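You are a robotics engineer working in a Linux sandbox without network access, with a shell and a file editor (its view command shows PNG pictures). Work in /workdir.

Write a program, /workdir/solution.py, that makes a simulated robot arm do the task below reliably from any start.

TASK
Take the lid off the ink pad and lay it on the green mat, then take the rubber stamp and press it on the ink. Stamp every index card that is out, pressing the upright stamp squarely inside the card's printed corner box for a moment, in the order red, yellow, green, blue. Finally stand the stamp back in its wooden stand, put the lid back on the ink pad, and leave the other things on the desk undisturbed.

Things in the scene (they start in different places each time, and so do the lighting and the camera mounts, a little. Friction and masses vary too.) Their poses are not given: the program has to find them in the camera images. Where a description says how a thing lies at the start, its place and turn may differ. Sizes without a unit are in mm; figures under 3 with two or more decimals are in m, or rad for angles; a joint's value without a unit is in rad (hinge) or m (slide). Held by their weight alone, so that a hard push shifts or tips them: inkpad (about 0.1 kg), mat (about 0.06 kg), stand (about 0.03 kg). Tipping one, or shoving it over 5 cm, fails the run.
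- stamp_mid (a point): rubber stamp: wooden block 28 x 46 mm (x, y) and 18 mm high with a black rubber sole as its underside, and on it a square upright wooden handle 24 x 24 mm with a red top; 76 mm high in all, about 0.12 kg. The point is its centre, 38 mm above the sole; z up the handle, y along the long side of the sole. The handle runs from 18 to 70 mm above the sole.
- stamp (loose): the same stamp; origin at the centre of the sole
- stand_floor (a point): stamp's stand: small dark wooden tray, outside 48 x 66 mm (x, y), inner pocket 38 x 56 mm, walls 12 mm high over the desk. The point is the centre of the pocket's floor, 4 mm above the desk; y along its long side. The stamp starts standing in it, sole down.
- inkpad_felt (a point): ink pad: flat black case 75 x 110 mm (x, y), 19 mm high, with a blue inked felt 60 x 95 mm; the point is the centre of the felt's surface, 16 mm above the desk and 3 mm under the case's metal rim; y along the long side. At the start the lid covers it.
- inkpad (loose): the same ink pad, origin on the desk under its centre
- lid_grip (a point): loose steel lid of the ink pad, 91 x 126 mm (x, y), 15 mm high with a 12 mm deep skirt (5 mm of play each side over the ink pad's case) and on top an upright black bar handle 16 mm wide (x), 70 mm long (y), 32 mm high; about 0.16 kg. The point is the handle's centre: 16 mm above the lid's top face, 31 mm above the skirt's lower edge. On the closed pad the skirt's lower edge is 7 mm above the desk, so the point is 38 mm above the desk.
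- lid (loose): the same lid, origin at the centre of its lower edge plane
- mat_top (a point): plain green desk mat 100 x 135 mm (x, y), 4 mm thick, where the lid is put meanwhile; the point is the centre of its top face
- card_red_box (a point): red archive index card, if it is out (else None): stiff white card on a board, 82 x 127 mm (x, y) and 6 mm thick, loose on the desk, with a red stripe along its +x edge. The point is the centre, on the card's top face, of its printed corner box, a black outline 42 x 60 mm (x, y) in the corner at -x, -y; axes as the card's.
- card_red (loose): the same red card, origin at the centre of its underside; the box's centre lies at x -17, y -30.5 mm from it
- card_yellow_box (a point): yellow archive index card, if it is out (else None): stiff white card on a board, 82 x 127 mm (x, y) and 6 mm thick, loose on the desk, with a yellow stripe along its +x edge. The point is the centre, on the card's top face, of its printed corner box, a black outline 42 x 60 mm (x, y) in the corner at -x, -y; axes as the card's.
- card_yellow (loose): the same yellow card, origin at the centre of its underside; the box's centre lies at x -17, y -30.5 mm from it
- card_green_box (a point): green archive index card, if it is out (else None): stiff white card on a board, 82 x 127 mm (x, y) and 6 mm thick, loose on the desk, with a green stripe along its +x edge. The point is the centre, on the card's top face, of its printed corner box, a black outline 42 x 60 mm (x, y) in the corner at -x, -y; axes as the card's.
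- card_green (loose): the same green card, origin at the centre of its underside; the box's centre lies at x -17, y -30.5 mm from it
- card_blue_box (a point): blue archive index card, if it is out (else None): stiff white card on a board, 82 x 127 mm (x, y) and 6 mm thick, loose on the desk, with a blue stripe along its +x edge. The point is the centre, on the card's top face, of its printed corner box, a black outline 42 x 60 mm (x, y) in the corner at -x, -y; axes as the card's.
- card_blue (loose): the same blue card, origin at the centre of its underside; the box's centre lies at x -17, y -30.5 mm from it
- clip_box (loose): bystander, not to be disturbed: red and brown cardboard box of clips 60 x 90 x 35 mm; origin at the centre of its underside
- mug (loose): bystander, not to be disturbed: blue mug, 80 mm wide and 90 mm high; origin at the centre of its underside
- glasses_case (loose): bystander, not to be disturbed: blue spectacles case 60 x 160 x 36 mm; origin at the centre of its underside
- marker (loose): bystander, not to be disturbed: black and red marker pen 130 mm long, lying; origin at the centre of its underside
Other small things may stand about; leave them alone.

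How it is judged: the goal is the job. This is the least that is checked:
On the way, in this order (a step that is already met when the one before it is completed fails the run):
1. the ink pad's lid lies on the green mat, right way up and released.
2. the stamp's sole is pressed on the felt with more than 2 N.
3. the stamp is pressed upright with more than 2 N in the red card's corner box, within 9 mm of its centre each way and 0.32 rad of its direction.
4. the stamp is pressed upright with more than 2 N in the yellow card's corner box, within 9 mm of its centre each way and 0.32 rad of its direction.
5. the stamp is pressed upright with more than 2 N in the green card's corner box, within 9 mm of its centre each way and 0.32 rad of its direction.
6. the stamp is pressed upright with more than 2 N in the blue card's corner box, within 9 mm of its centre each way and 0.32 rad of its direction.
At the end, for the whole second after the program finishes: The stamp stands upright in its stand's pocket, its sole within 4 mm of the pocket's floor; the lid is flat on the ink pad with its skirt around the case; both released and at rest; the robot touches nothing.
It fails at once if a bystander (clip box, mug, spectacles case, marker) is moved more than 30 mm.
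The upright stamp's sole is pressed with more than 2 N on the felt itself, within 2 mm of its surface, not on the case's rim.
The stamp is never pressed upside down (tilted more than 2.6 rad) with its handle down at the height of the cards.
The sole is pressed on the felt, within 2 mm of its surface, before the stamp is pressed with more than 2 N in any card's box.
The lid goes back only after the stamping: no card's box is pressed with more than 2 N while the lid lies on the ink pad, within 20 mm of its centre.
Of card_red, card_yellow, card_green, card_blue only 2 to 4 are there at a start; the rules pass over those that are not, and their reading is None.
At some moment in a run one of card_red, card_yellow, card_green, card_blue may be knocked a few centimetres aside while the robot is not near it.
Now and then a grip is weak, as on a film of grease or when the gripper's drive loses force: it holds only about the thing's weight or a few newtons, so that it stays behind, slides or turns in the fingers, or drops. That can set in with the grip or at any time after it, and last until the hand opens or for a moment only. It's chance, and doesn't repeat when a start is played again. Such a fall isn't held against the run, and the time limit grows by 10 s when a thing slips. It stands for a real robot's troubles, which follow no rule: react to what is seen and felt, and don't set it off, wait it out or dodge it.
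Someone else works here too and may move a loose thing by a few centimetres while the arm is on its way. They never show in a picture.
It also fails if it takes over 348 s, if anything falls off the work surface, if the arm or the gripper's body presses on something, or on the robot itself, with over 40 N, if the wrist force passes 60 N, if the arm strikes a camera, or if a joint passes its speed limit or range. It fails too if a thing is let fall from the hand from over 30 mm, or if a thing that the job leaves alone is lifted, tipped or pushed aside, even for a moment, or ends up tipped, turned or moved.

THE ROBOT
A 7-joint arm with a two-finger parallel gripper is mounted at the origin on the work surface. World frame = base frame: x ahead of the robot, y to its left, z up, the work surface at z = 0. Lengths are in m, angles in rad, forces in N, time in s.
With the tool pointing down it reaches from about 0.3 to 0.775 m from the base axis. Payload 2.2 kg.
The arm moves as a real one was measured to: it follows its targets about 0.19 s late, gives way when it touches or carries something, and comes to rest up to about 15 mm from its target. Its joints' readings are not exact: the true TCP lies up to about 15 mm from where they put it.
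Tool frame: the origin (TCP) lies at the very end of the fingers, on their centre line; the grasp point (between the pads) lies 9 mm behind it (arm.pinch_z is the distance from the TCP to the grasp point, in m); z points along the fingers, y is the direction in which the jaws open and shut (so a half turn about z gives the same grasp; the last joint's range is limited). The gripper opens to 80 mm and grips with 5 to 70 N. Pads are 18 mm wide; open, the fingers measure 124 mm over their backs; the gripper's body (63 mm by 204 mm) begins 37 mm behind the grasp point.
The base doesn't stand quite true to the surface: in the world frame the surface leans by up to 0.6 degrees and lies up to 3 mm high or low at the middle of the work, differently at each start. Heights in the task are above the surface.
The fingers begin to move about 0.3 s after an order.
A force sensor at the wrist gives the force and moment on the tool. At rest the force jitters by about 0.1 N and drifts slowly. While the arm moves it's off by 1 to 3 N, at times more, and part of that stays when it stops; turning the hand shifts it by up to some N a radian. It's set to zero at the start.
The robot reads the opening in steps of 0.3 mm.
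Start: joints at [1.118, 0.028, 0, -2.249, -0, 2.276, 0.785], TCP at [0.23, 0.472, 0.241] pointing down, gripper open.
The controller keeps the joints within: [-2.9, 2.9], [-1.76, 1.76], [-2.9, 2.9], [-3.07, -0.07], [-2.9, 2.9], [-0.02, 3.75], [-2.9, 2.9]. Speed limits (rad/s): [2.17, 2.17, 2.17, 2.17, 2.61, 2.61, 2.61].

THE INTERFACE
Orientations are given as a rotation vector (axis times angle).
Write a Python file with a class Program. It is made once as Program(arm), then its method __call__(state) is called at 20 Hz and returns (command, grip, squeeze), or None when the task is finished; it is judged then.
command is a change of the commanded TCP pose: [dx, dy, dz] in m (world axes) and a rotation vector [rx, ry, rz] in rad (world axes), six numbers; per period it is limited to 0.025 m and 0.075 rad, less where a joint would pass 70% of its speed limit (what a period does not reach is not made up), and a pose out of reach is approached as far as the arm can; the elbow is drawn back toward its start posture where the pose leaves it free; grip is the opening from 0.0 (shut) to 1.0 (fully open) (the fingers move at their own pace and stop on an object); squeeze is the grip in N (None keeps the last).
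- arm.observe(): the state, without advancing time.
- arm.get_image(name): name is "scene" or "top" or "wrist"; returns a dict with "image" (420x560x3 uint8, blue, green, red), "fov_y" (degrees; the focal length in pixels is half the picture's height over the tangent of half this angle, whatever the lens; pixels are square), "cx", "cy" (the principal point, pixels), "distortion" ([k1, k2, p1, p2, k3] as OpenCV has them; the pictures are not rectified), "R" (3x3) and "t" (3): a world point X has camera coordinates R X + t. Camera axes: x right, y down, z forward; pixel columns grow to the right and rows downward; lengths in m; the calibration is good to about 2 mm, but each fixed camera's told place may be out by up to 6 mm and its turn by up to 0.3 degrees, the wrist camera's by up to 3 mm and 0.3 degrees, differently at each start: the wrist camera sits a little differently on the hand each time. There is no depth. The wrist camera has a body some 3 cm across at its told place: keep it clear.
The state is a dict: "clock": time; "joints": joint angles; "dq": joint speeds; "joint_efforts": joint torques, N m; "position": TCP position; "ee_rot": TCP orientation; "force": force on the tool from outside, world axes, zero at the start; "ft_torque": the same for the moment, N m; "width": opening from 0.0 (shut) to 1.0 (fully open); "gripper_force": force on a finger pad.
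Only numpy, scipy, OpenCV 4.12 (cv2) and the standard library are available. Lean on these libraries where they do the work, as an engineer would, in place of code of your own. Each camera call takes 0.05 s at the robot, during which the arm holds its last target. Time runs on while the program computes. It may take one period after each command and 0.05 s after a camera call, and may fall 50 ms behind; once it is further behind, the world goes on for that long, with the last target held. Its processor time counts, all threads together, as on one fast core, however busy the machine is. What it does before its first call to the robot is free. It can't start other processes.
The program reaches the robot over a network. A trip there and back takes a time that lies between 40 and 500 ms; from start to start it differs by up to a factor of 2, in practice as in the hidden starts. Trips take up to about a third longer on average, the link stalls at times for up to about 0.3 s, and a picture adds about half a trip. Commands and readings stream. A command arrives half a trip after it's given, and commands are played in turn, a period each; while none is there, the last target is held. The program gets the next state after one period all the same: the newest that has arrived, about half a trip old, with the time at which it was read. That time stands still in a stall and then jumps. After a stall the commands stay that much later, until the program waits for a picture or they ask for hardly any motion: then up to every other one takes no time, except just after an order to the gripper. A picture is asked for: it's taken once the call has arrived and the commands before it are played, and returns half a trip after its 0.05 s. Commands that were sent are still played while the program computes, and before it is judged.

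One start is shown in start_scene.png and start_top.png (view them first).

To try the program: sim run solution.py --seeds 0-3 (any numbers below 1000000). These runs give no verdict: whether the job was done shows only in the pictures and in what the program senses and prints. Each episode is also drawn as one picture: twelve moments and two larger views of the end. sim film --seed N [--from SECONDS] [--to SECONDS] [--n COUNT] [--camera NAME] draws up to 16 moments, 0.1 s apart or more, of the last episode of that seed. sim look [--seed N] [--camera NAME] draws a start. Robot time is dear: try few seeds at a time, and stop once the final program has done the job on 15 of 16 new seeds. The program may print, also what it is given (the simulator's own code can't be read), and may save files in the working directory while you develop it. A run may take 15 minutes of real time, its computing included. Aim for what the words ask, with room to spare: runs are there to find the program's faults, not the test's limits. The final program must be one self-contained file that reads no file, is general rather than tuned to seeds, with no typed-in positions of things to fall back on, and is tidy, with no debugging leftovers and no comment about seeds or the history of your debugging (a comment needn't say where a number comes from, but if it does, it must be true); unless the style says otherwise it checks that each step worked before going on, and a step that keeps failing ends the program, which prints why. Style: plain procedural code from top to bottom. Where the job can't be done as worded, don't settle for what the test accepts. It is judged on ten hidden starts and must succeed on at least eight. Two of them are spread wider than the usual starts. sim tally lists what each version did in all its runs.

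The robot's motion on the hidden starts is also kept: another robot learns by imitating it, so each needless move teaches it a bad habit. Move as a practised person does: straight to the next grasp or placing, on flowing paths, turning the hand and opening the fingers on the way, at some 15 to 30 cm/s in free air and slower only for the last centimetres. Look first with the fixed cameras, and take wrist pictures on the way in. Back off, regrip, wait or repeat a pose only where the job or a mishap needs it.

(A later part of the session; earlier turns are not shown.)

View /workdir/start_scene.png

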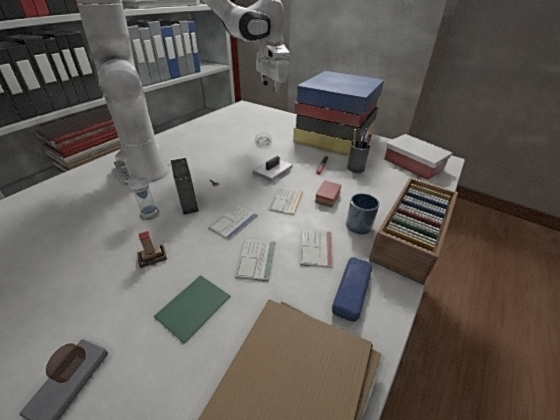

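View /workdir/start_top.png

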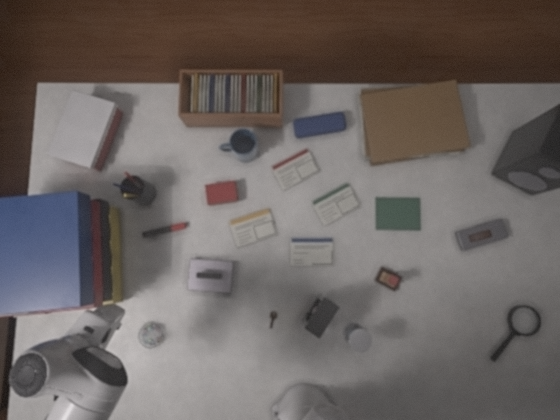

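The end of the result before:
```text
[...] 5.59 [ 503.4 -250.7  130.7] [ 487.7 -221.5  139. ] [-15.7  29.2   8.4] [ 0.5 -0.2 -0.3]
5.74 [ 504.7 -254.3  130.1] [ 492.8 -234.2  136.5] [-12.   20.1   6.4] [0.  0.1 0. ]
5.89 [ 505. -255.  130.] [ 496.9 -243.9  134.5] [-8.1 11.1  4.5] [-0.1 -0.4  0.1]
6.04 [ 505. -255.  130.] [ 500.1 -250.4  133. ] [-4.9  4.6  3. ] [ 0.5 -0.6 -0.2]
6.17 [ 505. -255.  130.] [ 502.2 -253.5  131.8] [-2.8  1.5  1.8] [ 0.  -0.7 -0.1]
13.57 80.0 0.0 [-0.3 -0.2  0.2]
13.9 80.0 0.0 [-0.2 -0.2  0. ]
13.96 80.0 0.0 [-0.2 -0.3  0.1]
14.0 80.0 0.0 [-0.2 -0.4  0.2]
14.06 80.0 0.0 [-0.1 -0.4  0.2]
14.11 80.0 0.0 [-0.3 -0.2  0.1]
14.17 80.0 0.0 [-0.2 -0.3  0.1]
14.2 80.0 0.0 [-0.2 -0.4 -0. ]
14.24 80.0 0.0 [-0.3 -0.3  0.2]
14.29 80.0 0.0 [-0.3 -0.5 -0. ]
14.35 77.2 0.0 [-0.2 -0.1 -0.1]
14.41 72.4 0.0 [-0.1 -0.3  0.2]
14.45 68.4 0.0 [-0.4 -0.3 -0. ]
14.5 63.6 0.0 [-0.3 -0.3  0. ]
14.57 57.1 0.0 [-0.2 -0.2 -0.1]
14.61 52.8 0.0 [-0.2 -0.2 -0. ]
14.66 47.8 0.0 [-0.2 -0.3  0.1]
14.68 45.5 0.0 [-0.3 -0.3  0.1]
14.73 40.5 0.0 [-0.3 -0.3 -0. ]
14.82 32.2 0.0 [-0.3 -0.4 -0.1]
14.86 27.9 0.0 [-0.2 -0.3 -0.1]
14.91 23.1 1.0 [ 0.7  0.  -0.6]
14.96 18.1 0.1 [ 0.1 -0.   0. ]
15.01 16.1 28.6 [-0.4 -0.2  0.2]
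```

```bash
cd /workdir; cat > dev/kin.py <<'E'
import numpy as np
from scipy.spatial.transform import Rotation as Ro
DH=[(0,.333,0),(0,0,-1),(0,.316,1),(.0825,0,1),(-.0825,.384,-1),(0,0,1),(.088,0,1)]
def fk(q):
    T=np.eye(4);O=[];Z=[]
    for (a,d,al),t in zip(DH,q):
        ca,sa=(1,0) if al==0 else (0,al);c,s=np.cos(t),np.sin(t)
        T=T@np.array([[c,-s,0,a],[s*ca,c*ca,-sa,-d*sa],[s*sa,c*sa,ca,d*ca],[0,0,0,1]]);O.append(T[:3,3]);Z.append(T[:3,2])
    return T,np.array(O),np.array(Z)
def jac(q,p):
    T,O,Z=fk(q); return np.vstack([np.cross(Z,p-O).T,Z.T])
def down(y): return Ro.from_euler('z',y)*Ro.from_euler('x',np.pi)
E
cat > dev/fit.py <<'E'
import pickle,sys; sys.path.insert(0,'dev')
from kin import *
np.set_printoptions(linewidth=200,suppress=True,precision=4)
log,pics=pickle.load(open('data/probe.pkl','rb'))
for l in log[::400]:
    T,_,_=fk(l['joints']); print(T[:3,:3].T@(l['position']-T[:3,3]), (Ro.from_matrix(T[:3,:3]).inv()*Ro.from_rotvec(l['ee_rot'])).as_rotvec(), l['joints'])
# rest errors in joint space (q3 error assumed 0)
prev=None
for i,l in enumerate(log):
    if i%6 or i<100 or i>700: continue
    J=jac(l['joints'],l['position'])
    k=i-8
    e=np.r_[l['position']-log[k]['p'],(Ro.from_rotvec(l['ee_rot'])*down(log[k]['yaw']).inv()).as_rotvec()]
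    print(round(l['clock'],1),np.round(np.linalg.solve(J[:,[0,1,3,4,5,6]],e)*1000,1),np.round(l['dq'],2),np.round(l['joints'][[2,4]],3))
E
python3 dev/fit.py
```

```text
[-0.     -0.      0.2192] [ 0.     -0.     -0.7854] [ 1.1179  0.0267 -0.0011 -2.2481  0.      2.2765  0.7854]
[ 0.     -0.      0.2192] [ 0.      0.     -0.7854] [ 0.1509 -0.0533  0.3604 -2.6459  0.031   2.58   -0.32  ]
[-0.     -0.      0.2192] [ 0.     -0.     -0.7854] [ 0.4728  0.4078 -0.0672 -2.2568  0.0574  2.6529  1.1893]
[ 0.     -0.      0.2192] [ 0.      0.     -0.7854] [-0.1877  0.1375  0.239  -2.56   -0.0461  2.6728 -0.0538]
5.9 [  5.4 -28.1 -37.6 -37.   34.4  38.3] [-0.23  0.12  0.15  0.17 -0.   -0.04 -0.09] [-0.378  0.166]
6.2 [  3.9 -18.1 -28.1 -21.6  32.6  26.8] [-0.15  0.04  0.13  0.06 -0.   -0.01 -0.01] [-0.338  0.166]
6.5 [  4.2 -10.5 -20.6   0.8  30.5  11. ] [-0.1   0.    0.11  0.01  0.   -0.    0.  ] [-0.301  0.166]
6.8 [  4.1  -7.5 -18.2  11.4  29.   -1.1] [-0.1  -0.    0.1   0.   -0.04  0.   -0.  ] [-0.271  0.159]
7.1 [  2.9  -4.9 -16.   14.5  27.7 -12.2] [-0.09 -0.    0.09  0.   -0.04  0.   -0.  ] [-0.243  0.146]
7.8 [  1.7  -2.1 -13.6  18.4  26.3 -24. ] [-0.04  0.01  0.04 -0.   -0.    0.    0.  ] [-0.209  0.13 ]
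8.1 [ -0.1 -29.8 -15.2  -3.2 -16.8  -8.8] [-0.1   0.33  0.12 -0.   -0.    0.26  0.  ] [-0.176  0.13 ]
8.3 [  0.8  -6.1 -12.1   2.9  -7.8 -13. ] [-0.04  0.01  0.04  0.03  0.    0.   -0.  ] [-0.156  0.13 ]
8.7 [  0.5  -5.3  -5.3  10.6  -8.4 -18.4] [-0.05 -0.    0.05  0.   -0.03  0.    0.02] [-0.145  0.129]
8.9 [  0.5  -4.4  -4.9  11.8  -9.1 -19.3] [-0.05 -0.    0.04  0.   -0.04  0.    0.02] [-0.131  0.119]
9.2 [  1.3 -11.1 -12.9  11.6  -5.2 -18.8] [-0.05  0.    0.04  0.02 -0.03  0.    0.02] [-0.118  0.109]
9.6 [  0.5 -10.9 -10.6  12.   -5.4 -19.6] [-0.03  0.    0.04  0.   -0.03 -0.    0.02] [-0.107  0.1  ]
9.8 [  0.7 -10.4 -10.3  12.1  -5.8 -19.5] [-0.03  0.    0.03  0.   -0.03  0.    0.02] [-0.097  0.092]
10.2 [  0.7 -10.   -9.9  12.2  -6.  -19.5] [-0.03 -0.    0.03  0.   -0.02 -0.    0.01] [-0.088  0.084]
10.8 [  0.6  -9.5  -9.5  12.6  -6.4 -19.8] [-0.01  0.    0.02  0.   -0.01  0.    0.01] [-0.075  0.075]
11.1 [  0.2 -20.8  -9.8  10.8 -18.9 -18.3] [-0.03  0.15  0.03  0.    0.    0.15  0.  ] [-0.069  0.073]
11.4 [  0.2 -21.4 -15.2   7.4 -16.3 -16.1] [-0.02  0.17  0.03  0.   -0.01  0.15  0.  ] [-0.058  0.073]
11.7 [  0.7 -11.2 -11.8   7.6 -12.3 -16. ] [-0.02 -0.    0.01  0.02 -0.01 -0.    0.01] [-0.053  0.069]
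12.0 [  0.5 -11.1  -8.6   7.9 -12.4 -16.1] [-0.01 -0.    0.01  0.   -0.01 -0.    0.01] [-0.049  0.065]
12.3 [  0.5 -11.   -8.6   7.9 -12.5 -16.1] [-0.01 -0.    0.01 -0.   -0.01  0.    0.01] [-0.045  0.06 ]
12.6 [  0.9 -19.1 -16.5   7.7 -10.2 -15.8] [-0.02  0.03  0.01  0.04 -0.01  0.    0.  ] [-0.042  0.057]
12.9 [  0.5 -15.7 -13.5   7.9  -9.6 -16.1] [-0.01  0.    0.01  0.   -0.01 -0.    0.01] [-0.039  0.054]
13.2 [  0.7 -15.4 -13.    7.9  -9.6 -16. ] [-0.01 -0.    0.01  0.   -0.01 -0.    0.01] [-0.036  0.051]
13.5 [  0.7 -15.3 -13.    7.9  -9.7 -16. ] [-0.01  0.    0.01 -0.   -0.01  0.    0.  ] [-0.034  0.048]
14.1 [  0.6 -15.3 -12.9   8.   -9.7 -16.1] [-0. -0.  0. -0. -0. -0.  0.] [-0.031  0.045]
14.4 [  0.7 -15.2 -12.9   7.9  -9.8 -16. ] [-0.01 -0.    0.    0.   -0.01  0.    0.01] [-0.03   0.043]
14.7 [  0.7 -15.2 -12.8   7.9  -9.8 -16. ] [-0.01  0.    0.01 -0.   -0.    0.    0.01] [-0.029  0.042]
15.0 [  0.9 -15.  -12.5   8.2  -9.8 -15.9] [-0.01  0.    0.   -0.   -0.01 -0.    0.01] [-0.027  0.04 ]
15.7 [  0.9 -15.  -12.4   8.6  -9.8 -15.9] [-0.  0.  0. -0.  0. -0.  0.] [-0.025  0.038]
16.0 [  1.8  24.8   7.1  12.1  21.5 -19.1] [-0.   -0.32  0.    0.02 -0.01 -0.33  0.01] [-0.025  0.036]
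16.3 [  2.   28.   19.9  18.2  22.8 -22.7] [-0.01 -0.2   0.   -0.01 -0.   -0.15  0.  ] [-0.025  0.033]
16.6 [  1.   15.1   9.9  16.5  16.2 -22.1] [-0.    0.    0.   -0.03 -0.    0.    0.  ] [-0.025  0.032]
16.9 [  1.1  15.1   7.7  16.2  16.2 -22. ] [-0.    0.    0.01 -0.   -0.    0.    0.  ] [-0.024  0.031]
17.5 [  1.1  15.1   7.7  16.2  16.1 -22. ] [-0.    0.    0.    0.01 -0.    0.    0.  ] [-0.023  0.03 ]
17.8 [ -2.1  15.1   7.8  15.9  16.1 -22. ] [-0.07 -0.   -0.    0.   -0.01 -0.   -0.  ] [-0.023  0.03 ]
18.1 [  9.8 -20.2 -38.3  12.1  34.6  12.2] [-0.2   0.1  -0.    0.19  0.   -0.07 -0.16] [-0.024  0.029]
18.4 [ -1.5  -6.9 -23.3  13.6  31.6   1.9] [ 0.    0.01  0.02  0.01  0.   -0.   -0.  ] [-0.023  0.029]
18.7 [  0.1  -6.2 -22.9  14.6  31.6   1.2] [-0.  0.  0.  0.  0. -0.  0.] [-0.021  0.029]
19.0 [  0.3  -6.2 -22.8  14.2  31.6   1.1] [-0. -0.  0. -0. -0.  0. -0.] [-0.021  0.028]
19.6 [  1.   -6.2 -22.8  13.8  31.6   0.8] [-0.    0.    0.01 -0.   -0.   -0.   -0.  ] [-0.02   0.027]
19.9 [ -8.8  53.1  35.2  24.1  24.8 -33.5] [ 0.19 -0.31  0.08 -0.11 -0.02 -0.2   0.23] [-0.002  0.024]
20.2 [  4.3  25.9  22.3  23.9  16.9 -25.5] [ 0.   -0.09 -0.   -0.12 -0.01 -0.    0.02] [0.006 0.021]
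20.4 [-11.   40.2  37.1  22.4   0.1 -36.3] [ 0.06 -0.08  0.03 -0.15 -0.01 -0.    0.1 ] [0.009 0.019]
20.8 [ -4.7  44.2  44.9  22.6 -22.3 -31.1] [ 0.14 -0.2   0.07 -0.3  -0.01  0.08  0.22] [0.027 0.014]
21.0 [-16.1  58.2  63.8  21.3 -29.6 -42.6] [ 0.19 -0.24  0.11 -0.36 -0.01  0.12  0.29] [0.049 0.012]
21.4 [ -3.9  50.4  47.4  19.9 -23.  -31.4] [ 0.25 -0.25  0.16 -0.36 -0.    0.1   0.41] [0.095 0.011]
21.7 [ -1.   47.6  41.4   6.5 -20.8 -22.2] [ 0.3  -0.22  0.21 -0.29  0.    0.07  0.49] [0.153 0.011]
22.0 [-12.7  46.4  39.3 -15.2 -20.  -21.4] [ 0.34 -0.15  0.22 -0.18  0.03  0.04  0.53] [0.214 0.012]
22.3 [ -5.7  37.5  30.  -19.7 -18.1 -11.6] [ 0.36 -0.04  0.2  -0.04  0.04  0.01  0.53] [0.283 0.028]
22.6 [-27.6  25.3  16.7 -18.9 -13.9 -33.5] [ 0.34 -0.    0.16  0.   -0.    0.02  0.5 ] [0.33  0.031]
22.9 [-12.3  -5.   -9.7  -1.9  -5.9 -27.9] [ 0.3   0.02  0.08  0.08 -0.    0.    0.41] [0.368 0.031]
23.2 [-10.9 -19.7 -20.9  21.3   1.9 -39.3] [ 0.25  0.12 -0.    0.12 -0.04 -0.    0.3 ] [0.378 0.029]
23.5 [ -4.4 -14.3 -19.9  24.6   9.3 -34.4] [ 0.17  0.08 -0.04  0.09 -0.04 -0.    0.16] [0.376 0.013]
23.8 [ -3.4  -8.4 -16.6  23.9  12.3 -31.9] [ 0.12  0.02 -0.12  0.02 -0.   -0.    0.01] [0.349 0.007]
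24.1 [ -5.6  -6.  -15.   22.1  12.3 -30.3] [ 0.11 -0.   -0.11 -0.   -0.    0.   -0.  ] [0.315 0.007]
24.4 [ -5.6  -5.8 -14.9  20.4  12.3 -29.1] [ 0.1 -0.  -0.1  0.   0.  -0.   0. ] [0.282 0.007]
25.0 [ -5.5  -5.4 -14.8  17.8  12.4 -27.2] [ 0.05 -0.   -0.05  0.   -0.   -0.    0.  ] [0.23  0.007]
25.2 [ -5.4  -3.8 -14.8  17.3  12.4 -26.9] [ 0.04  0.04 -0.05 -0.   -0.01 -0.    0.  ] [0.223 0.006]
25.6 [ -4.2 -38.8 -12.1  23.1 -19.6 -31. ] [ 0.13  0.64 -0.19 -0.01 -0.3   0.64  0.21] [ 0.19  -0.047]
25.9 [ -4.4 -19.5 -22.   38.6 -10.3 -45.2] [ 0.08  0.3  -0.09  0.09 -0.02  0.14  0.01] [ 0.141 -0.099]
26.2 [ -4.8   3.6  -3.5  23.1  -4.8 -34.2] [ 0.05  0.   -0.04  0.02  0.   -0.    0.  ] [ 0.125 -0.099]
26.4 [ -5.5   4.1  -2.2  12.9  -5.2 -26.8] [ 0.04  0.   -0.04 -0.    0.   -0.   -0.  ] [ 0.115 -0.099]
26.8 [ -6.9   5.   -2.6   1.7  -3.2 -19.6] [ 0.04 -0.   -0.03  0.02  0.    0.   -0.  ] [ 0.104 -0.099]
27.1 [ -8.2   7.2  -3.8  -9.2   6.2 -15.7] [ 0.04  0.   -0.03  0.01 -0.   -0.   -0.  ] [ 0.096 -0.099]
27.4 [ -8.7   7.5  -3.4 -13.8   6.  -10. ] [ 0.03 -0.   -0.03 -0.    0.02 -0.    0.  ] [ 0.088 -0.096]
27.7 [ -8.1   2.3  -4.4 -14.1   1.5  -6.2] [ 0.03  0.   -0.03 -0.    0.01 -0.   -0.  ] [ 0.079 -0.091]
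28.0 [ -7.2  -8.2  -6.4 -12.2  -7.3  -5.7] [ 0.02  0.01 -0.02 -0.    0.01 -0.   -0.  ] [ 0.074 -0.088]
28.3 [ -6.7 -13.4  -8.5 -11.9 -16.1  -3.3] [ 0.03  0.03 -0.03  0.    0.01  0.   -0.  ] [ 0.066 -0.084]
28.6 [ -6.4 -15.6 -10.5 -11.8 -17.9  -1. ] [ 0.02  0.04 -0.02  0.    0.01  0.03 -0.  ] [ 0.059 -0.081]
28.9 [ -6.2 -15.8 -10.9 -12.  -17.5   1.4] [ 0.02  0.03 -0.02  0.01  0.01  0.03  0.  ] [ 0.053 -0.078]
29.2 [ -5.7 -21.8 -11.9 -11.1 -18.5   2.8] [ 0.02  0.01 -0.01  0.    0.01  0.03  0.  ] [ 0.048 -0.075]
29.5 [ -4.7 -29.9 -13.6 -10.1 -19.1   4.2] [ 0.01  0.01 -0.02  0.    0.01  0.03 -0.  ] [ 0.044 -0.072]
29.8 [ -4.6 -38.4 -16.   -9.5 -20.3   5.6] [ 0.02  0.01 -0.01  0.    0.01  0.03  0.  ] [ 0.04  -0.069]
30.1 [ -4.8 -40.4 -16.7 -10.1 -19.1   7.4] [ 0.01 -0.   -0.01 -0.    0.01  0.   -0.01] [ 0.037 -0.066]
30.4 [ -4.9 -40.4 -16.7 -10.3 -19.2   7.4] [ 0.01  0.   -0.01  0.    0.01 -0.   -0.01] [ 0.034 -0.062]
30.7 [ -5.  -40.3 -16.7 -10.3 -19.3   7.4] [ 0.01 -0.   -0.01 -0.    0.01  0.   -0.01] [ 0.032 -0.059]
31.4 [ -5.1 -40.3 -16.6 -10.7 -19.1   7.7] [ 0. -0. -0.  0.  0. -0. -0.] [ 0.029 -0.054]
31.7 [ -5.1 -34.8 -15.9 -11.3 -19.    8.5] [ 0.01  0.09 -0.01  0.01  0.   -0.    0.  ] [ 0.027 -0.053]
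32.0 [ -5.4 -15.5  -9.9 -13.1 -15.6  10.9] [ 0.01  0.02 -0.01  0.02  0.01 -0.   -0.  ] [ 0.025 -0.051]
32.3 [ -5.4 -14.8  -8.3 -13.  -15.6  11.1] [ 0.01  0.   -0.    0.    0.01  0.   -0.01] [ 0.024 -0.049]
32.6 [ -5.9  -0.7  -2.2 -14.9  -3.7  12.4] [-0.   -0.06  0.    0.01  0.01 -0.   -0.01] [ 0.023 -0.047]
32.8 [-10.5  81.9  29.5 -32.6  54.4  24.8] [ 0.01 -0.62  0.   -0.    0.04 -0.61 -0.03] [ 0.023 -0.039]
33.2 [ -7.5  35.5  24.8 -28.   25.   22.3] [ 0.01 -0.31 -0.   -0.03  0.02 -0.22 -0.  ] [ 0.023 -0.029]
33.5 [ -6.1  13.6  11.1 -26.6  17.6  21.6] [ 0.   -0.   -0.   -0.03 -0.   -0.   -0.  ] [ 0.023 -0.028]
33.8 [ -6.   13.6   8.6 -26.5  17.6  21.5] [0. 0. 0. 0. 0. 0. 0.] [ 0.023 -0.028]
34.1 [ -5.6  13.6   8.6 -26.3  17.6  21.5] [ 0. -0. -0.  0.  0. -0.  0.] [ 0.023 -0.028]
34.7 [ -5.8  13.6   8.6 -26.2  17.6  21.2] [-0.   -0.   -0.01  0.    0.   -0.   -0.01] [ 0.022 -0.027]
35.0 [  0.3   0.6  -9.  -26.2  24.6  24.9] [-0.1   0.01 -0.18  0.05  0.02 -0.   -0.3 ] [-0.009 -0.024]
35.2 [  9.1 -30.1 -37.3 -28.4  32.5  37.8] [-0.28  0.17 -0.17  0.3   0.05 -0.12 -0.48] [-0.061 -0.014]
35.5 [  1.2 -34.  -41.1 -29.   33.4  31.7] [-0.24  0.24 -0.07  0.35  0.05 -0.12 -0.34] [-0.099  0.004]
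35.9 [ -3.7 -17.4 -26.9 -27.9  32.9  25.1] [-0.03  0.08  0.    0.09 -0.   -0.02 -0.04] [-0.105  0.011]
36.1 [ -2.2  -9.7 -20.  -27.   32.   23.2] [-0.    0.    0.01  0.   -0.   -0.   -0.  ] [-0.103  0.011]
36.5 [ -0.9  -9.6 -19.8 -24.1  32.   21.2] [-0.03 -0.    0.03  0.    0.    0.    0.  ] [-0.095  0.011]
36.8 [ -1.2  -9.9 -20.  -20.8  31.9  18.2] [-0.02 -0.    0.03  0.    0.   -0.    0.  ] [-0.086  0.011]
37.1 [ -1.1 -11.8 -21.3 -17.9  31.7  13.2] [-0.02 -0.    0.02  0.   -0.    0.   -0.  ] [-0.078  0.011]
37.2 [ -1.1 -11.8 -21.3 -16.7  31.7  12.4] [-0.02  0.    0.02 -0.   -0.    0.    0.  ] [-0.075  0.011]
37.6 [ -1.4 -11.7 -21.2 -14.1  31.7  10.5] [-0.01 -0.    0.01  0.    0.   -0.   -0.  ] [-0.068  0.011]
38.4 [ -1.3 -11.5 -21.1  -9.7  31.7   7.4] [-0.01 -0.    0.01  0.    0.    0.   -0.  ] [-0.056  0.011]
38.7 [ -1.6 -11.5 -21.1  -9.3  31.6   5.6] [-0.  0.  0. -0.  0. -0.  0.] [-0.056  0.011]
39.0 [ -2.9 -12.7 -20.5  -9.4  27.5 -12.4] [-0.    0.02 -0.   -0.   -0.    0.    0.37] [-0.056  0.011]
```

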